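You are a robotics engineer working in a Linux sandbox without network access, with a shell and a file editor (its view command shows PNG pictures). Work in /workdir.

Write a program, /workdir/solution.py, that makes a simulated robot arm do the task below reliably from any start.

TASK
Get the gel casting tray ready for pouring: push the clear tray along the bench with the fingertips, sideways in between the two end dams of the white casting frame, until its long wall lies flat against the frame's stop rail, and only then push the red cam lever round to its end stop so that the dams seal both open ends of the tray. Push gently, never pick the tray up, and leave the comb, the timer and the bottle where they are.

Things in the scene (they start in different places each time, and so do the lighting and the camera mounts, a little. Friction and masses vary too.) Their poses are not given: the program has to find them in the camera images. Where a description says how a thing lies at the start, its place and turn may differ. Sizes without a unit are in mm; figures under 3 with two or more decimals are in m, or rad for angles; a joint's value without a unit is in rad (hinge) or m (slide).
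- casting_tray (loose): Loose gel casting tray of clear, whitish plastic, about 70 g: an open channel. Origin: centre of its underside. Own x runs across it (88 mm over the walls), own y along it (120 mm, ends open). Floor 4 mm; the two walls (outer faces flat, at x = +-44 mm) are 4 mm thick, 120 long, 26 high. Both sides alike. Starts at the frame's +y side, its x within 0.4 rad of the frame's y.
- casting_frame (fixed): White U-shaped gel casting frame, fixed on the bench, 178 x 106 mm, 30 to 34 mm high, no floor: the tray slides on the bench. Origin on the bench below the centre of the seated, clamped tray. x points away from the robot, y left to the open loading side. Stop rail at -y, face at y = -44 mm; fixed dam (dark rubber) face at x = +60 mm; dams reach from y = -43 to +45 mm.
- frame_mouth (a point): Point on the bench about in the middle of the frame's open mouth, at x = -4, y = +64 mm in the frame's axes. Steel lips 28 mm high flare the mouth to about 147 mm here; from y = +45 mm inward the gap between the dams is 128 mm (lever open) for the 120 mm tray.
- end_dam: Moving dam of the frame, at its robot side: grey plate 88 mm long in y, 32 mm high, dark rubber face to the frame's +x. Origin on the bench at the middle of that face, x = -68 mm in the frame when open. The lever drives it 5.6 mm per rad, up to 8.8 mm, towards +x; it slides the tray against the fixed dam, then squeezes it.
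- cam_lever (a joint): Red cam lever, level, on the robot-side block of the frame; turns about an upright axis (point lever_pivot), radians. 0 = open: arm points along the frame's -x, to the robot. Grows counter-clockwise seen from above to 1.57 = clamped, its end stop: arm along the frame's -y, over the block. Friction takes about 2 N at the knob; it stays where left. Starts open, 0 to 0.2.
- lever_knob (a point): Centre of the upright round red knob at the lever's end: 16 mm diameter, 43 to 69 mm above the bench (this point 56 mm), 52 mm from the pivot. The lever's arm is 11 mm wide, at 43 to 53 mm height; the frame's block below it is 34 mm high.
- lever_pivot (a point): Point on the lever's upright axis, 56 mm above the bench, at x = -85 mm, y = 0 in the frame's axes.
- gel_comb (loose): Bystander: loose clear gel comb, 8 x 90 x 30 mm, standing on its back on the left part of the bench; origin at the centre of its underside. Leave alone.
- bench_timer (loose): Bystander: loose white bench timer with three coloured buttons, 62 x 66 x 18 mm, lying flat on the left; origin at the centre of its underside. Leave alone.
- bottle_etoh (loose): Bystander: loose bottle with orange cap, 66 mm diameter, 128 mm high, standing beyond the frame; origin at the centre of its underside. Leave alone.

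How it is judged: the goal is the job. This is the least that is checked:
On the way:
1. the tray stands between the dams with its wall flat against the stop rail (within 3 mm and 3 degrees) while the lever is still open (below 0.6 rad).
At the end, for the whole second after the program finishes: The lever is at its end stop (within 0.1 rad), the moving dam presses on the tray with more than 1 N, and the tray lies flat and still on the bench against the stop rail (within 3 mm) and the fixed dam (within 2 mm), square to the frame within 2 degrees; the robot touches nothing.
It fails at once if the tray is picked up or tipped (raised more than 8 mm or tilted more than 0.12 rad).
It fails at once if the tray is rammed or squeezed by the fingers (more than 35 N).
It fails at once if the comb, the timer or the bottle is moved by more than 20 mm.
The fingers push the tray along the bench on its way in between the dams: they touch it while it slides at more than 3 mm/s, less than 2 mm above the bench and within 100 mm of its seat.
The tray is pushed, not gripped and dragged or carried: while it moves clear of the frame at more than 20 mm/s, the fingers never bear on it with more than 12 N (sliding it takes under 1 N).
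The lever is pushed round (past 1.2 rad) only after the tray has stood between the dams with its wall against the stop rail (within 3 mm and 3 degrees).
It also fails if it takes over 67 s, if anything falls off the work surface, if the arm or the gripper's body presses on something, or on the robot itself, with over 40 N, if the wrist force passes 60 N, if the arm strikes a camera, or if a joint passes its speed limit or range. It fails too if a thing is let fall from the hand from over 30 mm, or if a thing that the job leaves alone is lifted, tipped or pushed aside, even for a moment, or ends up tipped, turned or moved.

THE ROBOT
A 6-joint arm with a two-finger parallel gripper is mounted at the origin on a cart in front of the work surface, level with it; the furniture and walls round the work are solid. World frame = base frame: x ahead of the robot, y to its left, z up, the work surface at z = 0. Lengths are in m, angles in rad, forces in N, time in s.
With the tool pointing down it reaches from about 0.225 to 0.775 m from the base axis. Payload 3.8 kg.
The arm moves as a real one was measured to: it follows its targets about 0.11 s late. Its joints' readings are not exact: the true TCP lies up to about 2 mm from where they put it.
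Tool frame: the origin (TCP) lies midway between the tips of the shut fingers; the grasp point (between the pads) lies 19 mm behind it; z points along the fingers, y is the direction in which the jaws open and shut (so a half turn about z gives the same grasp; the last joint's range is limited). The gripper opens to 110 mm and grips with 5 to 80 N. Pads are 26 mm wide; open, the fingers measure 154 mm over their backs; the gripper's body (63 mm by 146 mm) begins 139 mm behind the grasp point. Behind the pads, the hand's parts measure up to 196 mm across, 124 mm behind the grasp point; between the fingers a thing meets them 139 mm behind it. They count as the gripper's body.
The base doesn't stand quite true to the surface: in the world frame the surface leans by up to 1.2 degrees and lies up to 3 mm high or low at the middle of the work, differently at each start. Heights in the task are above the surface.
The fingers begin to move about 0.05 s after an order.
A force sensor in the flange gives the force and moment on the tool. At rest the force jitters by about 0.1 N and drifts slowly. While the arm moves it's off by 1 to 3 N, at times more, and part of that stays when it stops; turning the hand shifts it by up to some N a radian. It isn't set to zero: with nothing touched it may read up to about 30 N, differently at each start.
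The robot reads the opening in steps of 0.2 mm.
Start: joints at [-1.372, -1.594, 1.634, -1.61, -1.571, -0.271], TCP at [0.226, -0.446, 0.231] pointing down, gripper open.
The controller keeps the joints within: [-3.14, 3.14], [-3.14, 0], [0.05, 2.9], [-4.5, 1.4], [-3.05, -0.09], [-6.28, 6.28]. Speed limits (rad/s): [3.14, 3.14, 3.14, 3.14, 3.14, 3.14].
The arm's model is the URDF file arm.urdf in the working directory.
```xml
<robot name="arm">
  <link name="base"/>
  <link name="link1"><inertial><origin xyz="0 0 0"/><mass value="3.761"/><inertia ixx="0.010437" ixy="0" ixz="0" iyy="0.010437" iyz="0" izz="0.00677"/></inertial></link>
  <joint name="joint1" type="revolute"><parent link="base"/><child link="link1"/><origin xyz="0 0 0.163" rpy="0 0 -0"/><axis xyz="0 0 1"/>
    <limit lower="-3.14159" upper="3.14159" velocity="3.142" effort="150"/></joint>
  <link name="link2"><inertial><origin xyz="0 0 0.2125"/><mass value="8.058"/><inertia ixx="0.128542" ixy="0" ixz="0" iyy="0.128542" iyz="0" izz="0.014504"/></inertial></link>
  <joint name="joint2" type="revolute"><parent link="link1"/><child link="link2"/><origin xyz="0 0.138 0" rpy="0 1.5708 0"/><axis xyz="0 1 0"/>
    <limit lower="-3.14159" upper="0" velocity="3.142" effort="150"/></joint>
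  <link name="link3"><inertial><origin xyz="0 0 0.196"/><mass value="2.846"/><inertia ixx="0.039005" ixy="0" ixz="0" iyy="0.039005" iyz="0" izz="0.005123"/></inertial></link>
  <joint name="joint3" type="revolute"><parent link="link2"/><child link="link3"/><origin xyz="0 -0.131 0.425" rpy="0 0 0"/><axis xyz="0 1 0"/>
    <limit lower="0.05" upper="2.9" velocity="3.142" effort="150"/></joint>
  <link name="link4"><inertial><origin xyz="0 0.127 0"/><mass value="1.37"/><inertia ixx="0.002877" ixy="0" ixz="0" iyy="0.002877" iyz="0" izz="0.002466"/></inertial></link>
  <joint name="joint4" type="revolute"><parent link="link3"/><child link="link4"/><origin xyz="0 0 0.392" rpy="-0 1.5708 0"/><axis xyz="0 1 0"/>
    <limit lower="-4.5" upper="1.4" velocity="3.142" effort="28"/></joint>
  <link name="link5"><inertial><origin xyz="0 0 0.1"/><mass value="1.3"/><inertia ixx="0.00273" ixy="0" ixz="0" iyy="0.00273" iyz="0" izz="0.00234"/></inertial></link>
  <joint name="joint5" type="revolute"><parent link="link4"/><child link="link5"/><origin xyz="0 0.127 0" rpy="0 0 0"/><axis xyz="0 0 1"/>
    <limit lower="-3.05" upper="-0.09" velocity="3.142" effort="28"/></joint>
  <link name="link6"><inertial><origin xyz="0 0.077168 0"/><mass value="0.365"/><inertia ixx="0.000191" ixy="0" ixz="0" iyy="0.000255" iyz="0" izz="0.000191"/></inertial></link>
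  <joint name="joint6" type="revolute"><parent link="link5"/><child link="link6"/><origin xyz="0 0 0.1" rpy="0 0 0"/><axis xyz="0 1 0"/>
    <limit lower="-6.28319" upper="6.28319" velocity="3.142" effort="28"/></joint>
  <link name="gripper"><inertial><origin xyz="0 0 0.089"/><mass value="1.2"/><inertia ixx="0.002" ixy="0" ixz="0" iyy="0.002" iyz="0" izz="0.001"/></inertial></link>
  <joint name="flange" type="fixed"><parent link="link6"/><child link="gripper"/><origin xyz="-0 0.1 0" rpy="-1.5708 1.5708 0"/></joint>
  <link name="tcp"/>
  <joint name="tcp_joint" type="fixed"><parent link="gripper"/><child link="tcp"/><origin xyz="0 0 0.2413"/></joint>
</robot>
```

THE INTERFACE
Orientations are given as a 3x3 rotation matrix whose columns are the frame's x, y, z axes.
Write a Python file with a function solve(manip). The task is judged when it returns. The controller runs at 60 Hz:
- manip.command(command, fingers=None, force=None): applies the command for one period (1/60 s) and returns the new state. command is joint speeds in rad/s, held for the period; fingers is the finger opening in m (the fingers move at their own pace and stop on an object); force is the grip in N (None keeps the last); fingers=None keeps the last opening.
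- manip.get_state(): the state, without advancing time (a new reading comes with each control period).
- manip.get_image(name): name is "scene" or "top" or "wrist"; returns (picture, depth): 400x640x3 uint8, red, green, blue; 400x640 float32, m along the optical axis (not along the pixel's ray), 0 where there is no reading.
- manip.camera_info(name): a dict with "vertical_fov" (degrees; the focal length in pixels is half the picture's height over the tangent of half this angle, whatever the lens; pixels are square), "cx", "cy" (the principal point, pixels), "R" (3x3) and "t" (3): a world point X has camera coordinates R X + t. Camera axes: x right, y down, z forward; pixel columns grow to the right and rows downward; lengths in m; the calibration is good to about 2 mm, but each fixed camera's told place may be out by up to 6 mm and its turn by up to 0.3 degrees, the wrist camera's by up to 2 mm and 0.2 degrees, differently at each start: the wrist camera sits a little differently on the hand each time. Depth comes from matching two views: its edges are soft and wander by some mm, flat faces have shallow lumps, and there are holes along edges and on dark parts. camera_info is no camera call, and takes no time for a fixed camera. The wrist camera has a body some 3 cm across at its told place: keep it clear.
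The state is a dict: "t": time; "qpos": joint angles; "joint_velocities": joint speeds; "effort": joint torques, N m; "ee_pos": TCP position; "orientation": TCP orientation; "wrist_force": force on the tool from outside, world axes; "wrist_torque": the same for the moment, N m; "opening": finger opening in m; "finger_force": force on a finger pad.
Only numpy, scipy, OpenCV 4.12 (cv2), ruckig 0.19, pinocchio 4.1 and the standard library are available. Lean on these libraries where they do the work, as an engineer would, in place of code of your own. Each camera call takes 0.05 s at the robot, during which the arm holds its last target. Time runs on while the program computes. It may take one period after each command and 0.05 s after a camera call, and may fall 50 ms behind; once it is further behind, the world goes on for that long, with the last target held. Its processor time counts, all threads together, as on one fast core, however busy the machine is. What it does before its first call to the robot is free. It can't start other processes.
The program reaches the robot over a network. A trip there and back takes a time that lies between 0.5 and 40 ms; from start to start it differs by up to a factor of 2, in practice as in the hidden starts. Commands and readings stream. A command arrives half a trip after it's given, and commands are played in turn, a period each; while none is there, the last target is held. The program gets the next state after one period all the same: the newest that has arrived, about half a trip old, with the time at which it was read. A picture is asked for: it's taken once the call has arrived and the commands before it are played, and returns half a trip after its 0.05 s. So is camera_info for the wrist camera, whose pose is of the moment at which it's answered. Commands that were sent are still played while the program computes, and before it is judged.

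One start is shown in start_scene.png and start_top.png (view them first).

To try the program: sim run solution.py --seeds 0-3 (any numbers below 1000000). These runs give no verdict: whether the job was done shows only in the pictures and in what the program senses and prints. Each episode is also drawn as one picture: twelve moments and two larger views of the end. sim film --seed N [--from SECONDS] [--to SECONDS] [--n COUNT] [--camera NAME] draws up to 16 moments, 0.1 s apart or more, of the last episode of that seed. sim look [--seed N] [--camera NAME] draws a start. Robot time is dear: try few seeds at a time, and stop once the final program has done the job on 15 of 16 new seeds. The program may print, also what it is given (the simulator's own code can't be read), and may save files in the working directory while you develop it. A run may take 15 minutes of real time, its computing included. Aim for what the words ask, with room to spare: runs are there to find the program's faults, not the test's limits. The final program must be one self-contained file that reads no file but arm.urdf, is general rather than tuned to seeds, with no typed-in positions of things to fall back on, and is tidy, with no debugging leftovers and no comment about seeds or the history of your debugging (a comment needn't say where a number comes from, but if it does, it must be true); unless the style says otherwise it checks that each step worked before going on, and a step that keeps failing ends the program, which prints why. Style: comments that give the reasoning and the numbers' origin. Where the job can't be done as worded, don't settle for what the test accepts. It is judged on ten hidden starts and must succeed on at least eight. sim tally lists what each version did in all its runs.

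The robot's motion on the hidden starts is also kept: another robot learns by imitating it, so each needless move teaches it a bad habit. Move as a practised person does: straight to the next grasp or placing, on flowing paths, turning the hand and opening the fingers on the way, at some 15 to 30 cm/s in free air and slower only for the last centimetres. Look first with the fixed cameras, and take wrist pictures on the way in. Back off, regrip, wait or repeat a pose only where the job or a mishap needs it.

View /workdir/start_scene.png

View /workdir/start_top.png

```bash
cd /workdir; ls -la; sim --help; sim run --help; sim look --help; sim film --help; nproc; python -V; python -c "import matplotlib; print(matplotlib.__version__)"
```

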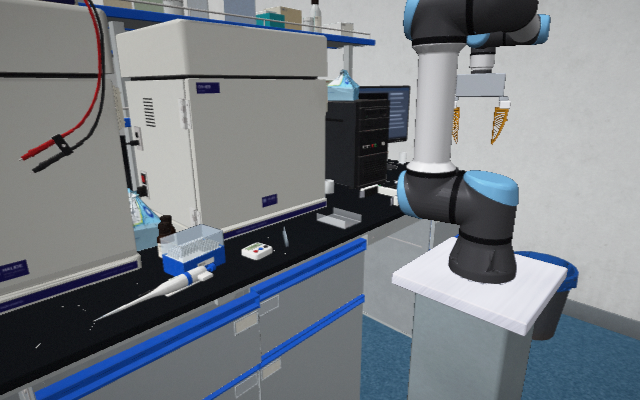

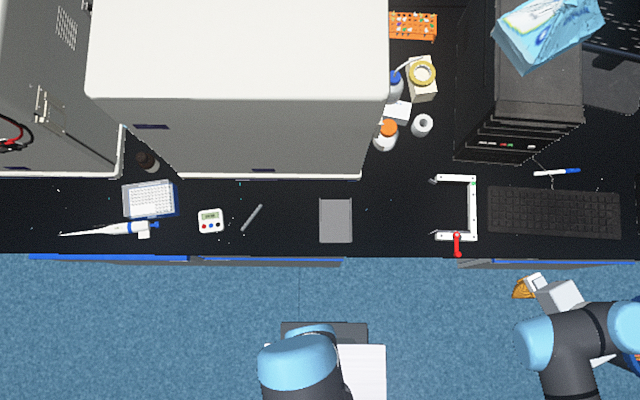

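```text
total 816
drwxr-xr-x  3 agent agent   4096 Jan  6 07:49 .
drwxr-xr-x 23 root  root    4096 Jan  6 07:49 ..
-rw-r--r--  1 agent agent   2853 Jan  1  1970 arm.urdf
drwxr-xr-x  2 agent agent   4096 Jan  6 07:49 pics
-rw-r--r--  1 agent agent 364999 Jan  1  1970 start_scene.png
-rw-r--r--  1 agent agent 447376 Jan  1  1970 start_top.png
usage: sim [-h] {run,look,film,tally} ...

positional arguments:
  {run,look,film,tally}

options:
  -h, --help            show this help message and exit
usage: sim run [-h] [--seeds SEEDS] [--film] program

positional arguments:
  program

options:
  -h, --help     show this help message and exit
  --seeds SEEDS
  --film
usage: sim look [-h] [--seed SEED] [--camera CAMERA]

options:
  -h, --help       show this help message and exit
  --seed SEED
  --camera CAMERA
usage: sim film [-h] [--seed SEED] [--from START] [--to STOP] [--n N]
                [--camera CAMERA]

options:
  -h, --help       show this help message and exit
  --seed SEED
  --from START
  --to STOP
  --n N
  --camera CAMERA
4
Python 3.13.15
Traceback (most recent call last):
  File "<string>", line 1, in <module>
    import matplotlib; print(matplotlib.__version__)
    ^^^^^^^^^^^^^^^^^
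ModuleNotFoundError: No module named 'matplotlib'
```

```bash
cd /workdir; cat arm.urdf | head -5; for s in 1 2 3; do sim look --seed $s --camera top; done; sim look --seed 1 --camera wrist; ls pics
mkdir -p data
cat > grab.py <<'E'
import numpy as np, pickle, time
def solve(manip):
    out={}
    for n in ("top","scene","wrist"):
        out[n]=(manip.get_image(n),manip.camera_info(n))
        print(n,out[n][1])
    out['state']=manip.get_state()
    print(out['state'])
    pickle.dump(out,open('data/g%d.pkl'%(time.time()*1000),'wb'))
E
sim run grab.py --seeds 0-5; ls data
```

```text
<robot name="arm">
  <link name="base"/>
  <link name="link1"><inertial><origin xyz="0 0 0"/><mass value="3.761"/><inertia ixx="0.010437" ixy="0" ixz="0" iyy="0.010437" iyz="0" izz="0.00677"/></inertial></link>
  <joint name="joint1" type="revolute"><parent link="base"/><child link="link1"/><origin xyz="0 0 0.163" rpy="0 0 -0"/><axis xyz="0 0 1"/>
    <limit lower="-3.14159" upper="3.14159" velocity="3.142" effort="150"/></joint>
picture: /workdir/pics/look_1.png
picture: /workdir/pics/look_2.png
picture: /workdir/pics/look_3.png
picture: /workdir/pics/look_4.png
look_1.png
look_2.png
look_3.png
look_4.png
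seed 0: ran (1.47 s)
  peaks (forces smoothed over 0.04 s; joint_speed as a share of its limit): {'wrist_N': 0.03, 'joint_speed': 0.0}
  printed:
    top {'vertical_fov': 43.46006283009952, 'cx': 318.00050257743106, 'cy': 200.09834645775086, 'R': array([[-0.00470956, -0.99993795, -0.01009524],
           [-0.98019858,  0.00661463, -0.19790651],
           [ 0.197961  ,  0.00896329, -0.98016891]]), 't': array([0.02679005, 0.54550959, 1.27285348])}
    scene {'vertical_fov': 55.120789437226016, 'cx': 315.28338517052305, 'cy': 197.58105683881695, 'R': array([[-0.74043728, -0.67132116, -0.0328714 ],
           [-0.17266434,  0.23725088, -0.95598067],
           [ 0.64956883, -0.70216801, -0.29158262]]), 't': array([0.37306861, 0.14802175, 0.92698587])}
    wrist {'vertical_fov': 65.99419807058625, 'cx': 319.38904317591954, 'cy': 198.4925153718706, 'R': array([[-8.91991621e-01, -4.52051694e-01,  4.63716352e-04],
           [-4.41153008e-01,  8.70709235e-01,  2.17369389e-01],
           [-9.86659624e-02,  1.93687103e-01, -9.76089306e-01]]), 't': array([-0.01398814,  0.45972112,  0.56708599])}
    {'t': 0.1667, 'qpos': array([-1.372296, -1.594296,  1.6338  , -1.610292, -1.5708  , -0.271296]), 'joint_velocities': array([ 0.00068348,  0.00276058, -0.00079016, -0.00161277,  0.00074763,
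           -0.00032419]), 'effort': array([-2.20756798e-01, -2.29789523e+01, -2.46144328e+01, -2.84457404e+00,
           -7.44269218e-03, -3.64081942e-04]), 'ee_pos': array([ 0.22635935, -0.44582138,  0.23110028]), 'orientation': array([[-4.52704687e-01,  8.91660510e-01, -5.24311426e-06],
           [ 8.91660510e-01,  4.52704687e-01,  7.43893150e-06],
           [ 9.00658386e-06, -1.30743878e-06, -1.00000000e+00]]), 'wrist_force': array([ 3.03583927,  5.01073878, -8.25476842]), 'wrist_torque': array([ 0.18875067, -0.17621419, -0.03919947]), 'finger_force': 0.0, 'opening': 0.110544}
seed 1: ran (1.47 s)
  peaks (forces smoothed over 0.04 s; joint_speed as a share of its limit): {'wrist_N': 0.03, 'joint_speed': 0.0}
  printed:
    top {'vertical_fov': 43.46006283009952, 'cx': 318.00050257743106, 'cy': 200.09834645775086, 'R': array([[-0.01895904, -0.99980842,  0.00486662],
           [-0.98727437,  0.01795224, -0.15800959],
           [ 0.15789195, -0.0078004 , -0.98742558]]), 't': array([0.01684042, 0.51401224, 1.28735003])}
    scene {'vertical_fov': 55.120789437226016, 'cx': 315.28338517052305, 'cy': 197.58105683881695, 'R': array([[-0.71927734, -0.69467861,  0.00785798],
           [-0.21187518,  0.20857756, -0.95477972],
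           [ 0.66162604, -0.68841632, -0.29721027]]), 't': array([0.41523021, 0.16292716, 0.92280097])}
    wrist {'vertical_fov': 65.99419807058625, 'cx': 319.38904317591954, 'cy': 198.4925153718706, 'R': array([[-8.91991693e-01, -4.52051550e-01,  4.63729485e-04],
           [-4.41152865e-01,  8.70709307e-01,  2.17369392e-01],
           [-9.86659443e-02,  1.93687117e-01, -9.76089305e-01]]), 't': array([-0.01399035,  0.45972156,  0.5670832 ])}
    {'t': 0.1667, 'qpos': array([-1.372296, -1.594296,  1.6338  , -1.610304, -1.570812, -0.271296]), 'joint_velocities': array([-9.52692065e-05,  1.14259305e-03,  4.87507039e-04,  2.56650547e-04,
            8.05188289e-04,  6.70144049e-04]), 'effort': array([ 3.54748198e-01, -2.33645620e+01, -2.45839952e+01, -2.83158076e+00,
            3.59796721e-02,  2.32305610e-03]), 'ee_pos': array([ 0.22635614, -0.44582621,  0.23110148]), 'orientation': array([[-4.52704687e-01,  8.91660510e-01, -1.46410833e-05],
           [ 8.91660511e-01,  4.52704687e-01, -6.69182142e-06],
           [ 6.61254135e-07, -1.60842947e-05, -1.00000000e+00]]), 'wrist_force': array([ 0.52004088, -5.11942605, -2.2230486 ]), 'wrist_torque': array([-0.063423  , -0.01215314,  0.00053637]), 'finger_force': 0.0, 'opening': 0.110544}
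seed 2: ran (1.47 s)
  peaks (forces smoothed over 0.04 s; joint_speed as a share of its limit): {'wrist_N': 0.02, 'joint_speed': 0.0}
  printed:
    top {'vertical_fov': 43.46006283009952, 'cx': 318.00050257743106, 'cy': 200.09834645775086, 'R': array([[-0.0288834 , -0.99933223, -0.02237954],
           [-0.97999942,  0.03272048, -0.19629191],
           [ 0.1968931 ,  0.01626236, -0.98029008]]), 't': array([0.02795448, 0.52869882, 1.2968389 ])}
    scene {'vertical_fov': 55.120789437226016, 'cx': 315.28338517052305, 'cy': 197.58105683881695, 'R': array([[-0.7259214 , -0.68770671, -0.00987936],
           [-0.19854299,  0.22328511, -0.95431884],
           [ 0.65849738, -0.69079899, -0.29862679]]), 't': array([0.37629607, 0.15495468, 0.92722956])}
    wrist {'vertical_fov': 65.99419807058625, 'cx': 319.38904317591954, 'cy': 198.4925153718706, 'R': array([[-8.91991483e-01, -4.52051966e-01,  4.63679738e-04],
           [-4.41153294e-01,  8.70709123e-01,  2.17369258e-01],
           [-9.86659307e-02,  1.93686973e-01, -9.76089335e-01]]), 't': array([-0.01399249,  0.45972696,  0.56708083])}
    {'t': 0.175, 'qpos': array([-1.372296, -1.594308,  1.6338  , -1.610304, -1.5708  , -0.271296]), 'joint_velocities': array([ 1.20076308e-03, -6.15298707e-04, -2.64887387e-03,  9.07320710e-05,
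            1.55392518e-04, -9.69504678e-04]), 'effort': array([-3.54199110e-01, -2.29022894e+01, -2.46231346e+01, -2.85997568e+00,
           -2.11298281e-02,  3.73056214e-03]), 'ee_pos': array([ 0.22635999, -0.4458246 ,  0.23110726]), 'orientation': array([[-4.52704687e-01,  8.91660511e-01, -5.10330379e-07],
           [ 8.91660510e-01,  4.52704687e-01, -1.60897905e-05],
           [-1.41156018e-05, -7.73896500e-06, -1.00000000e+00]]), 'wrist_force': array([-0.25090858, -1.76608886, -7.16424241]), 'wrist_torque': array([-0.02206444,  0.09855898, -0.0261649 ]), 'finger_force': 0.0, 'opening': 0.110544}
seed 3: ran (1.47 s)
  peaks (forces smoothed over 0.04 s; joint_speed as a share of its limit): {'wrist_N': 0.03, 'joint_speed': 0.0}
  printed:
    top {'vertical_fov': 43.46006283009952, 'cx': 318.00050257743106, 'cy': 200.09834645775086, 'R': array([[-0.01214561, -0.99986551, -0.01102001],
           [-0.97958532,  0.01410943, -0.20053313],
           [ 0.20066164,  0.00835945, -0.97962494]]), 't': array([0.018496  , 0.52493543, 1.28537813])}
    scene {'vertical_fov': 55.120789437226016, 'cx': 315.28338517052305, 'cy': 197.58105683881695, 'R': array([[-0.71744201, -0.69660231,  0.00471007],
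           [-0.19276428,  0.19202466, -0.96227255],
           [ 0.66941683, -0.69128269, -0.2720466 ]]), 't': array([0.39297265, 0.16748076, 0.92333711])}
    wrist {'vertical_fov': 65.99419807058625, 'cx': 319.38904317591954, 'cy': 198.4925153718706, 'R': array([[-8.91991646e-01, -4.52051644e-01,  4.63759852e-04],
           [-4.41152966e-01,  8.70709294e-01,  2.17369237e-01],
           [-9.86659208e-02,  1.93686954e-01, -9.76089340e-01]]), 't': array([-0.01398922,  0.45972247,  0.56708457])}
    {'t': 0.175, 'qpos': array([-1.372296, -1.594296,  1.6338  , -1.610292, -1.5708  , -0.271308]), 'joint_velocities': array([ 0.0015493 ,  0.00074946,  0.00103119, -0.00055303,  0.00040405,
           -0.00145577]), 'effort': array([-5.01762473e-01, -2.33762979e+01, -2.45741273e+01, -2.82223815e+00,
           -6.27721483e-02, -6.06737561e-04]), 'ee_pos': array([ 0.22635935, -0.44582138,  0.23110028]), 'orientation': array([[-4.52715387e-01,  8.91655078e-01, -5.24311426e-06],
           [ 8.91655078e-01,  4.52715387e-01,  7.43893150e-06],
           [ 9.00659955e-06, -1.30733070e-06, -1.00000000e+00]]), 'wrist_force': array([2.33085272, 0.41993441, 0.89848299]), 'wrist_torque': array([ 0.01223038, -0.03385944, -0.01947746]), 'finger_force': 0.0, 'opening': 0.110544}
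seed 4: ran (1.47 s)
  peaks (forces smoothed over 0.04 s; joint_speed as a share of its limit): {'wrist_N': 0.04, 'joint_speed': 0.0}
  printed:
    top {'vertical_fov': 43.46006283009952, 'cx': 318.00050257743106, 'cy': 200.09834645775086, 'R': array([[-0.07385492, -0.99726588, -0.00249456],
           [-0.97907377,  0.07298285, -0.18996855],
           [ 0.18963122, -0.01158776, -0.98178701]]), 't': array([0.04558728, 0.54874276, 1.2695438 ])}
    scene {'vertical_fov': 55.120789437226016, 'cx': 315.28338517052305, 'cy': 197.58105683881695, 'R': array([[-0.72813361, -0.68515195,  0.01970437],
           [-0.22251347,  0.20908669, -0.95224499],
           [ 0.64831258, -0.69774606, -0.30469858]]), 't': array([0.39752294, 0.17332972, 0.94471088])}
    wrist {'vertical_fov': 65.99419807058625, 'cx': 319.38904317591954, 'cy': 198.4925153718706, 'R': array([[-8.91991462e-01, -4.52052006e-01,  4.63799071e-04],
           [-4.41153315e-01,  8.70709123e-01,  2.17369214e-01],
           [-9.86660234e-02,  1.93686877e-01, -9.76089345e-01]]), 't': array([-0.01399101,  0.45972037,  0.56708265])}
    {'t': 0.175, 'qpos': array([-1.372296, -1.594308,  1.6338  , -1.610304, -1.570788, -0.271296]), 'joint_velocities': array([ 5.14069583e-05,  8.62130560e-04, -1.90298416e-03,  1.96664066e-05,
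           -5.20441022e-04,  9.98072010e-04]), 'effort': array([ 3.16494328e-01, -2.35015290e+01, -2.45793305e+01, -2.81154545e+00,
            2.84836392e-02, -1.77971119e-03]), 'ee_pos': array([ 0.22636401, -0.44582379,  0.23110726]), 'orientation': array([[-4.52704687e-01,  8.91660510e-01,  1.12540306e-05],
           [ 8.91660510e-01,  4.52704688e-01, -1.37233985e-05],
           [-1.73313649e-05,  3.82212783e-06, -1.00000000e+00]]), 'wrist_force': array([-6.44291639, -0.76886546, -1.89122699]), 'wrist_torque': array([-0.01403548,  0.22431559, -0.0477056 ]), 'finger_force': 0.0, 'opening': 0.110544}
seed 5: ran (1.47 s)
  peaks (forces smoothed over 0.04 s; joint_speed as a share of its limit): {'wrist_N': 0.03, 'joint_speed': 0.0}
  printed:
    top {'vertical_fov': 43.46006283009952, 'cx': 318.00050257743106, 'cy': 200.09834645775086, 'R': array([[-0.03782673, -0.9990722 , -0.02058831],
           [-0.97773196,  0.04125897, -0.20576179],
           [ 0.20642034,  0.01234655, -0.97838551]]), 't': array([0.02937493, 0.53560328, 1.29268021])}
    scene {'vertical_fov': 55.120789437226016, 'cx': 315.28338517052305, 'cy': 197.58105683881695, 'R': array([[-0.71921317, -0.69443502, -0.02219066],
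           [-0.17410205,  0.21104994, -0.96184531],
           [ 0.6726224 , -0.68790837, -0.27269245]]), 't': array([0.41633192, 0.1727226 , 0.92894692])}
    wrist {'vertical_fov': 65.99419807058625, 'cx': 319.38904317591954, 'cy': 198.4925153718706, 'R': array([[-8.91991526e-01, -4.52051880e-01,  4.63663759e-04],
           [-4.41153195e-01,  8.70709127e-01,  2.17369441e-01],
           [-9.86659806e-02,  1.93687152e-01, -9.76089295e-01]]), 't': array([-0.01399089,  0.45972658,  0.56708273])}
    {'t': 0.1667, 'qpos': array([-1.372296, -1.594296,  1.6338  , -1.610292, -1.5708  , -0.271308]), 'joint_velocities': array([-1.62916156e-04, -9.42377969e-04, -1.26654890e-03,  5.51645478e-04,
           -6.98018084e-05, -3.75413142e-04]), 'effort': array([-3.49095919e-01, -2.27292042e+01, -2.46308248e+01, -2.86841492e+00,
           -7.51983648e-03,  1.35204163e-03]), 'ee_pos': array([ 0.22635935, -0.44582138,  0.23110028]), 'orientation': array([[-4.52715387e-01,  8.91655078e-01, -5.24311426e-06],
           [ 8.91655078e-01,  4.52715387e-01,  7.43893150e-06],
           [ 9.00659955e-06, -1.30733070e-06, -1.00000000e+00]]), 'wrist_force': array([ 0.94494717, -5.73591152, -1.33237575]), 'wrist_torque': array([-0.31543624, -0.07662512,  0.1380206 ]), 'finger_force': 0.0, 'opening': 0.110544}
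6 run
g1799222159978.pkl
g1799222160082.pkl
g1799222160305.pkl
g1799222163129.pkl
g1799222169361.pkl
g1799222169585.pkl
```

```bash
cd /workdir; cat > v1.py <<'E'
import numpy as np, pickle, glob, cv2
def cloud(d,ci):
    f=200/np.tan(np.radians(ci['vertical_fov'])/2)
    v,u=np.mgrid[:400,:640]
    P=np.stack([(u-ci['cx'])/f*d,(v-ci['cy'])/f*d,d],-1)
    return (P-ci['t'])@ci['R']
rows=[]
for fn in sorted(glob.glob('data/g*.pkl')):
    o=pickle.load(open(fn,'rb'))
    (im,d),ci=o['top']
    W=cloud(d,ci)
    print(-ci['R'].T@ci['t'])
    z=np.clip((W[...,2]+0.02)/0.08,0,1)
    zi=cv2.applyColorMap((z*255).astype(np.uint8),cv2.COLORMAP_TURBO); zi[d==0]=0
    c=lambda a:cv2.resize(a[140:290,260:540],None,fx=3,fy=3,interpolation=cv2.INTER_NEAREST)
    rows.append(np.hstack([c(im[...,::-1]),c(zi)]))
cv2.imwrite('a.png',np.vstack(rows[:3]));cv2.imwrite('b.png',np.vstack(rows[3:]))
s=o['state'];ci=o['wrist'][1]
print(s['orientation'].T@(-ci['R'].T@ci['t']-s['ee_pos']), s['orientation'].T@ci['R'].T)
E
python v1.py
```

View /workdir/a.png

View /workdir/b.png

View /workdir/pics/look_4.png

```text
[2.56517602e-01 3.41917340e-04 1.36465924e+00]
[ 0.26359332 -0.01045313  1.37568322]
[0.30452818 0.01765136 1.35229926]
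[0.28285854 0.01177109 1.35584176]
[ 0.25795212 -0.00871091  1.37555106]
[0.29988136 0.020125   1.3507792 ]
[-0.07198863 -0.01421169 -0.22249231] [[ 7.31785738e-04  9.76085347e-01  2.17386428e-01]
 [-9.99999623e-01  8.15942762e-04 -2.97370510e-04]
 [-4.67633880e-04 -2.17386128e-01  9.76085576e-01]]
```

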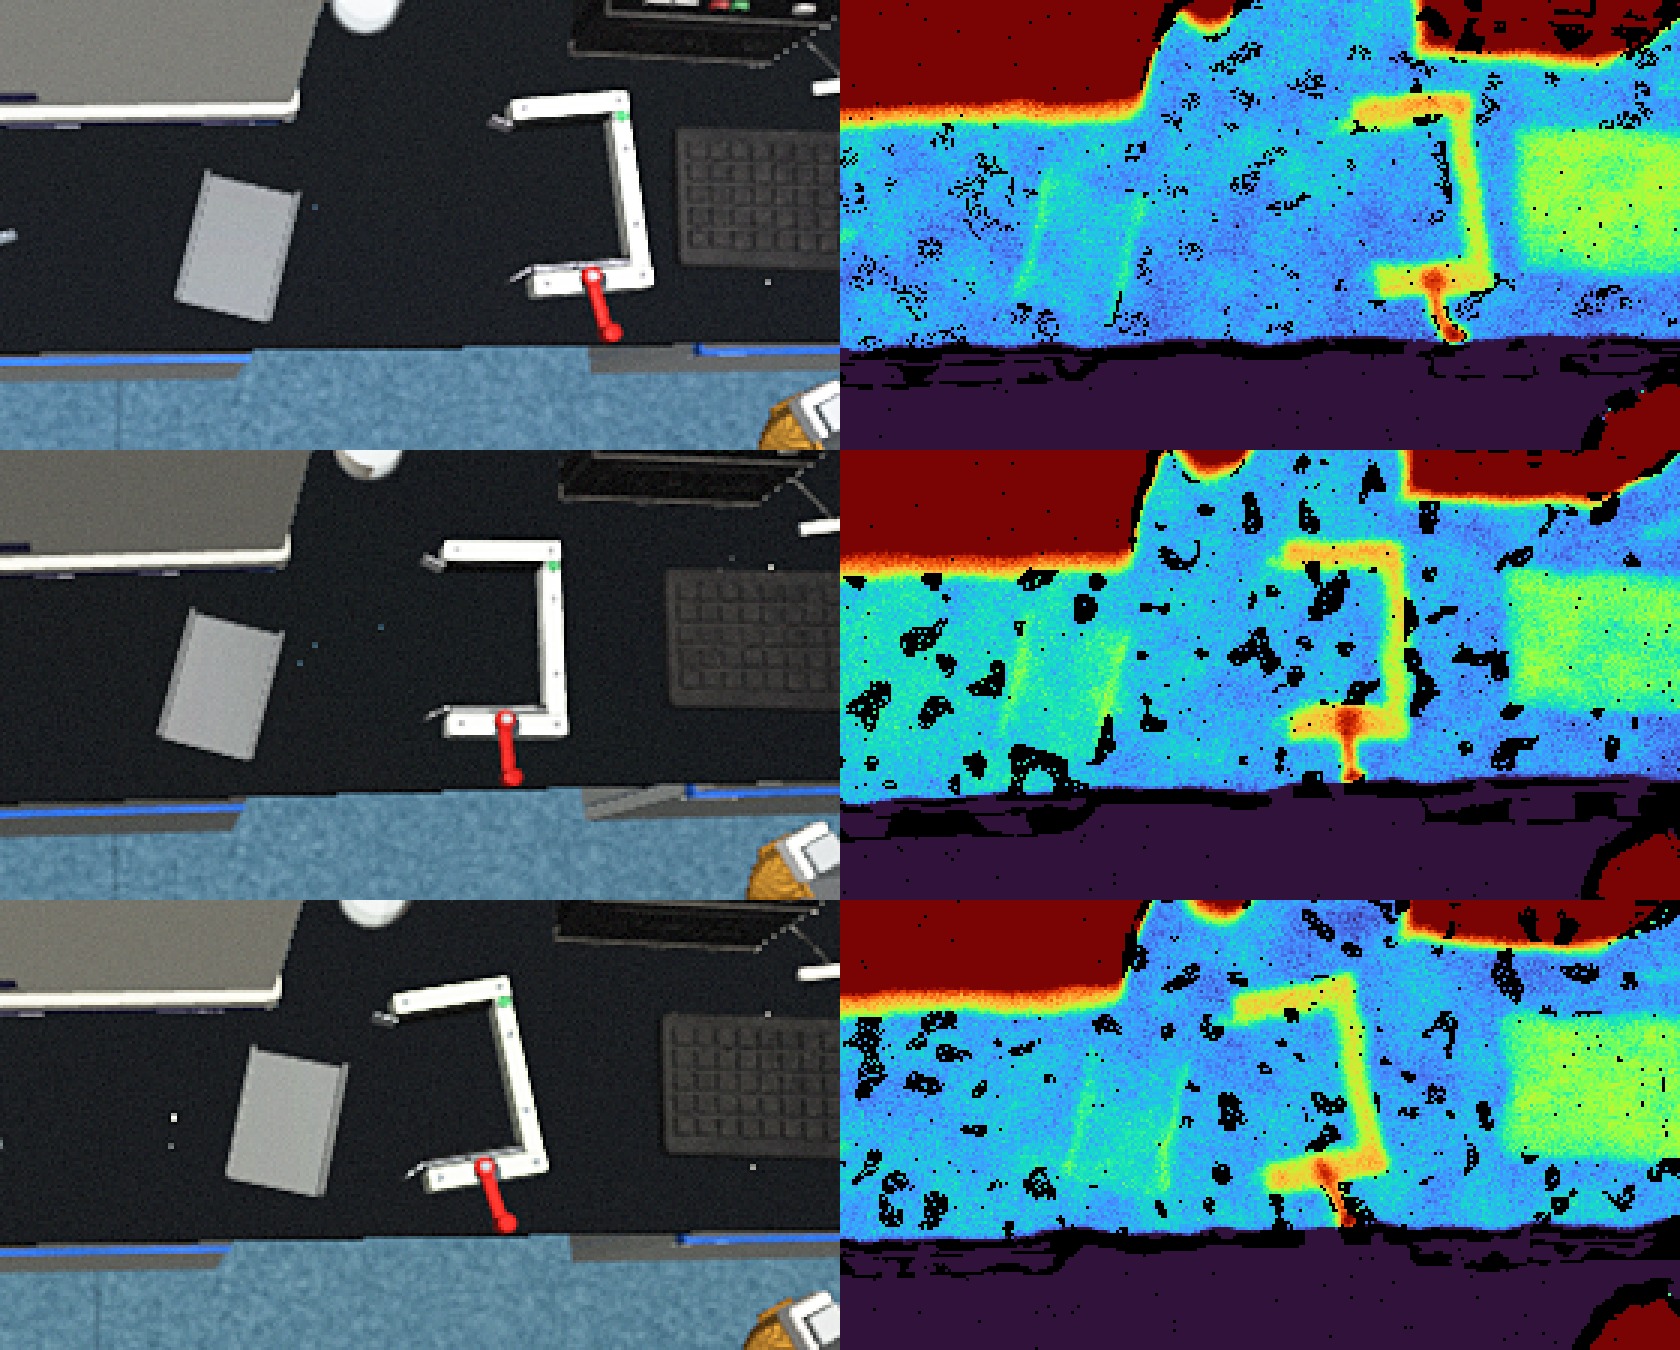

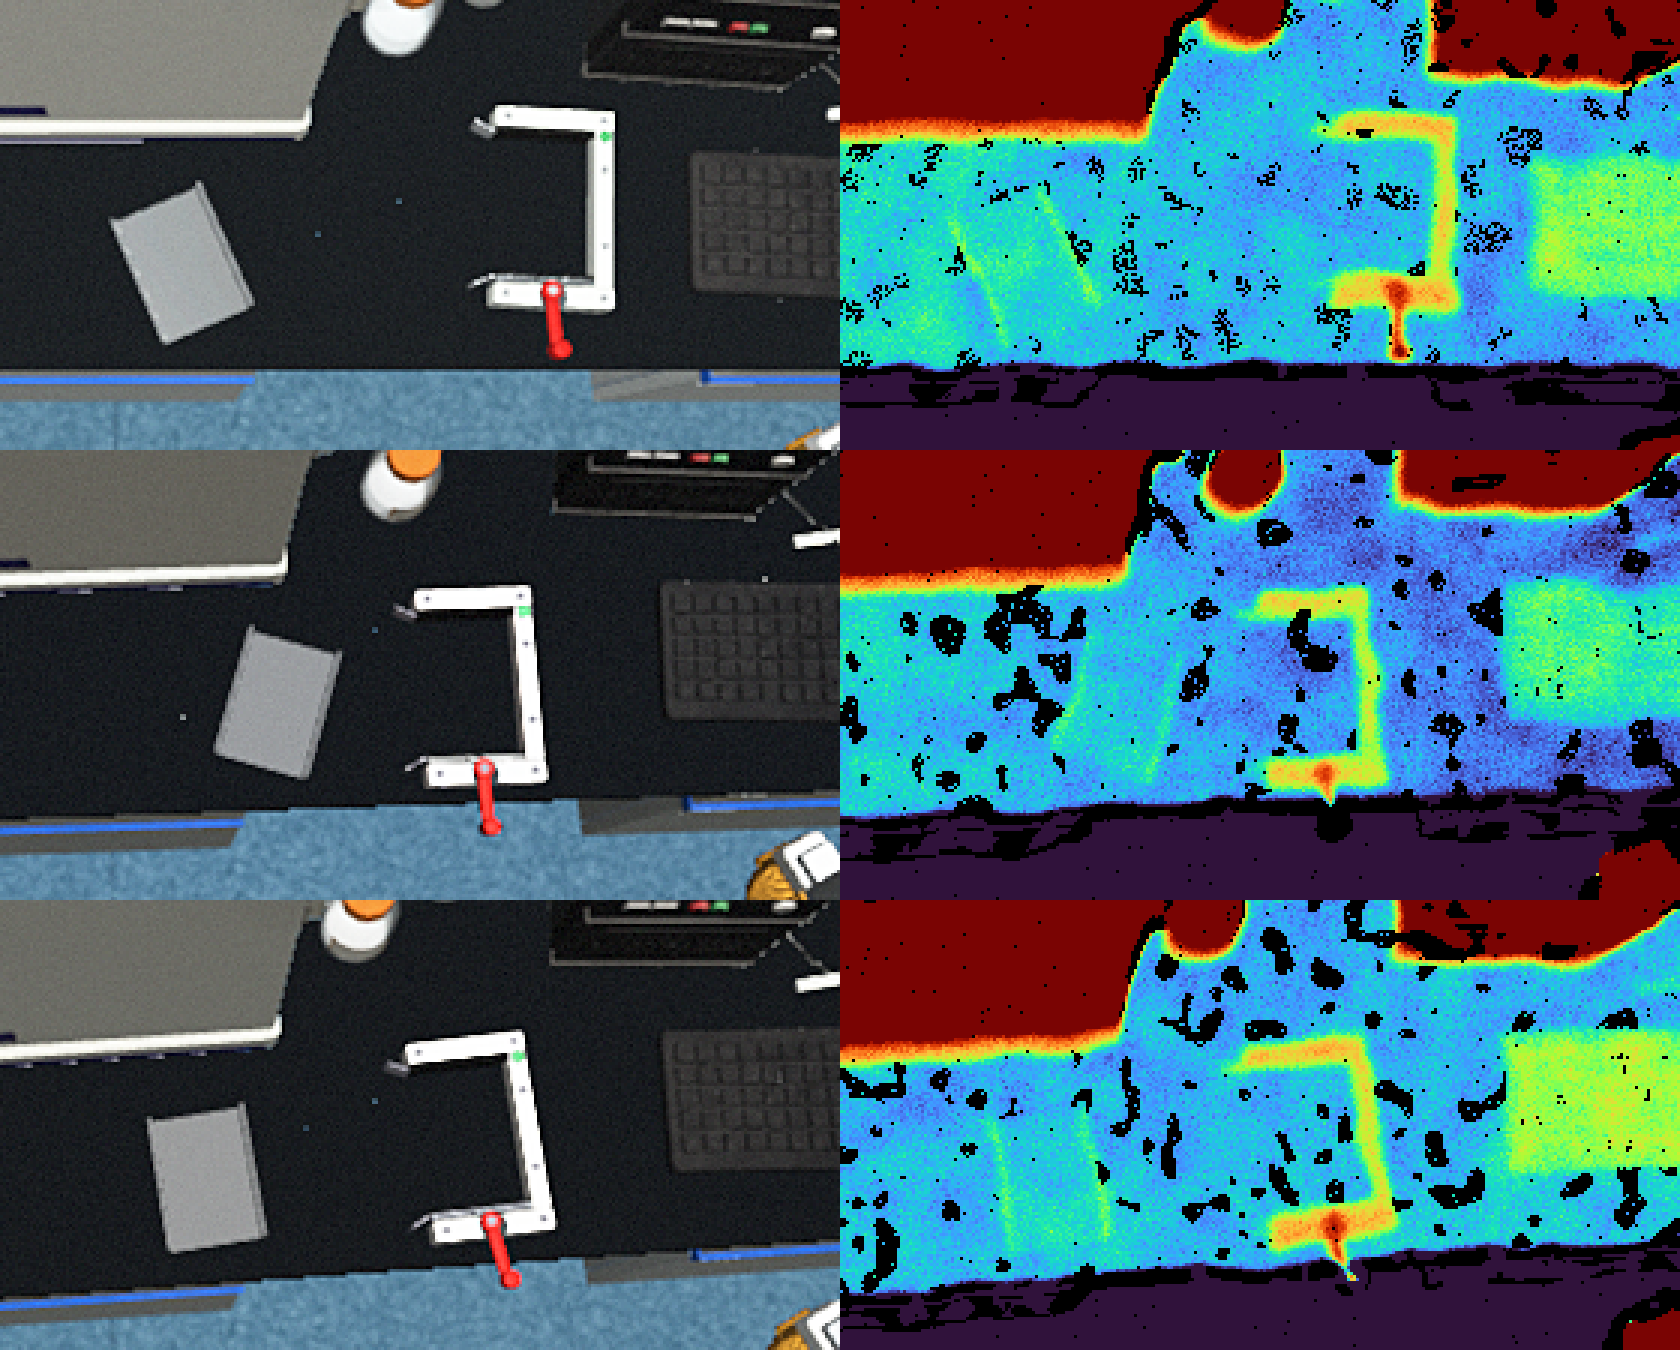

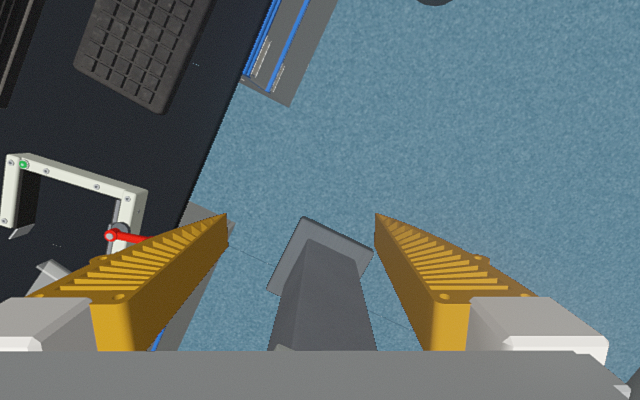

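```bash
cd /workdir; cat > v2.py <<'E'
import numpy as np, pickle, glob, cv2
def cloud(d,ci):
    f=200/np.tan(np.radians(ci['vertical_fov'])/2)
    v,u=np.mgrid[:400,:640]
    P=np.stack([(u-ci['cx'])/f*d,(v-ci['cy'])/f*d,d],-1)
    return (P-ci['t'])@ci['R']
def ortho(im,ci,z,x0,x1,y0,y1,res):
    X,Y=np.meshgrid(np.arange(x1,x0,-res),np.arange(y1,y0,-res),indexing='ij')
    P=np.stack([X,Y,np.full_like(X,z)],-1)@ci['R'].T+ci['t']
    f=200/np.tan(np.radians(ci['vertical_fov'])/2)
    return cv2.remap(im,(P[...,0]/P[...,2]*f+ci['cx']).astype('f'),(P[...,1]/P[...,2]*f+ci['cy']).astype('f'),cv2.INTER_LINEAR)
if __name__=='__main__':
  rows=[]
  for fn in sorted(glob.glob('data/g*.pkl')):
    o=pickle.load(open(fn,'rb'))
    (im,d),ci=o['top']
    a=ortho(im[...,::-1].copy(),ci,0,.25,.75,-.55,.3,.001)
    for n in ('top','scene'):
        (im,d),ci=o[n]
        W=cloud(d,ci)[d>0]
        W=W[(W[:,2]>.1)&(W[:,2]<.7)]
        i=((.75-W[:,0])*1000).astype(int);j=((.3-W[:,1])*1000).astype(int)
        k=(i>=0)&(i<500)&(j>=0)&(j<850)
        a[i[k],j[k]]=cv2.applyColorMap((W[k,2]/.7*255).astype(np.uint8)[:,None],cv2.COLORMAP_TURBO)[:,0]
    for x in np.arange(.3,.75,.1): cv2.line(a,(0,int((.75-x)*1000)),(850,int((.75-x)*1000)),(0,128,0));cv2.putText(a,'%.1f'%x,(0,int((.75-x)*1000)),0,.5,(0,255,255))
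    for y in np.arange(-.5,.3,.1): cv2.line(a,(int((.3-y)*1000),0),(int((.3-y)*1000),500),(0,128,0));cv2.putText(a,'%.1f'%y,(int((.3-y)*1000),490),0,.5,(0,255,255))
    rows.append(a[:500,:850])
  cv2.imwrite('a.png',np.vstack([np.hstack(rows[i:i+2]) for i in (0,2,4)]))
  (im,d),ci=o['scene']
  cv2.imwrite('b.png',cv2.resize(im[60:170,430:540,::-1],None,fx=8,fy=8,interpolation=cv2.INTER_CUBIC))
E
python v2.py
```

View /workdir/a.png

View /workdir/b.png

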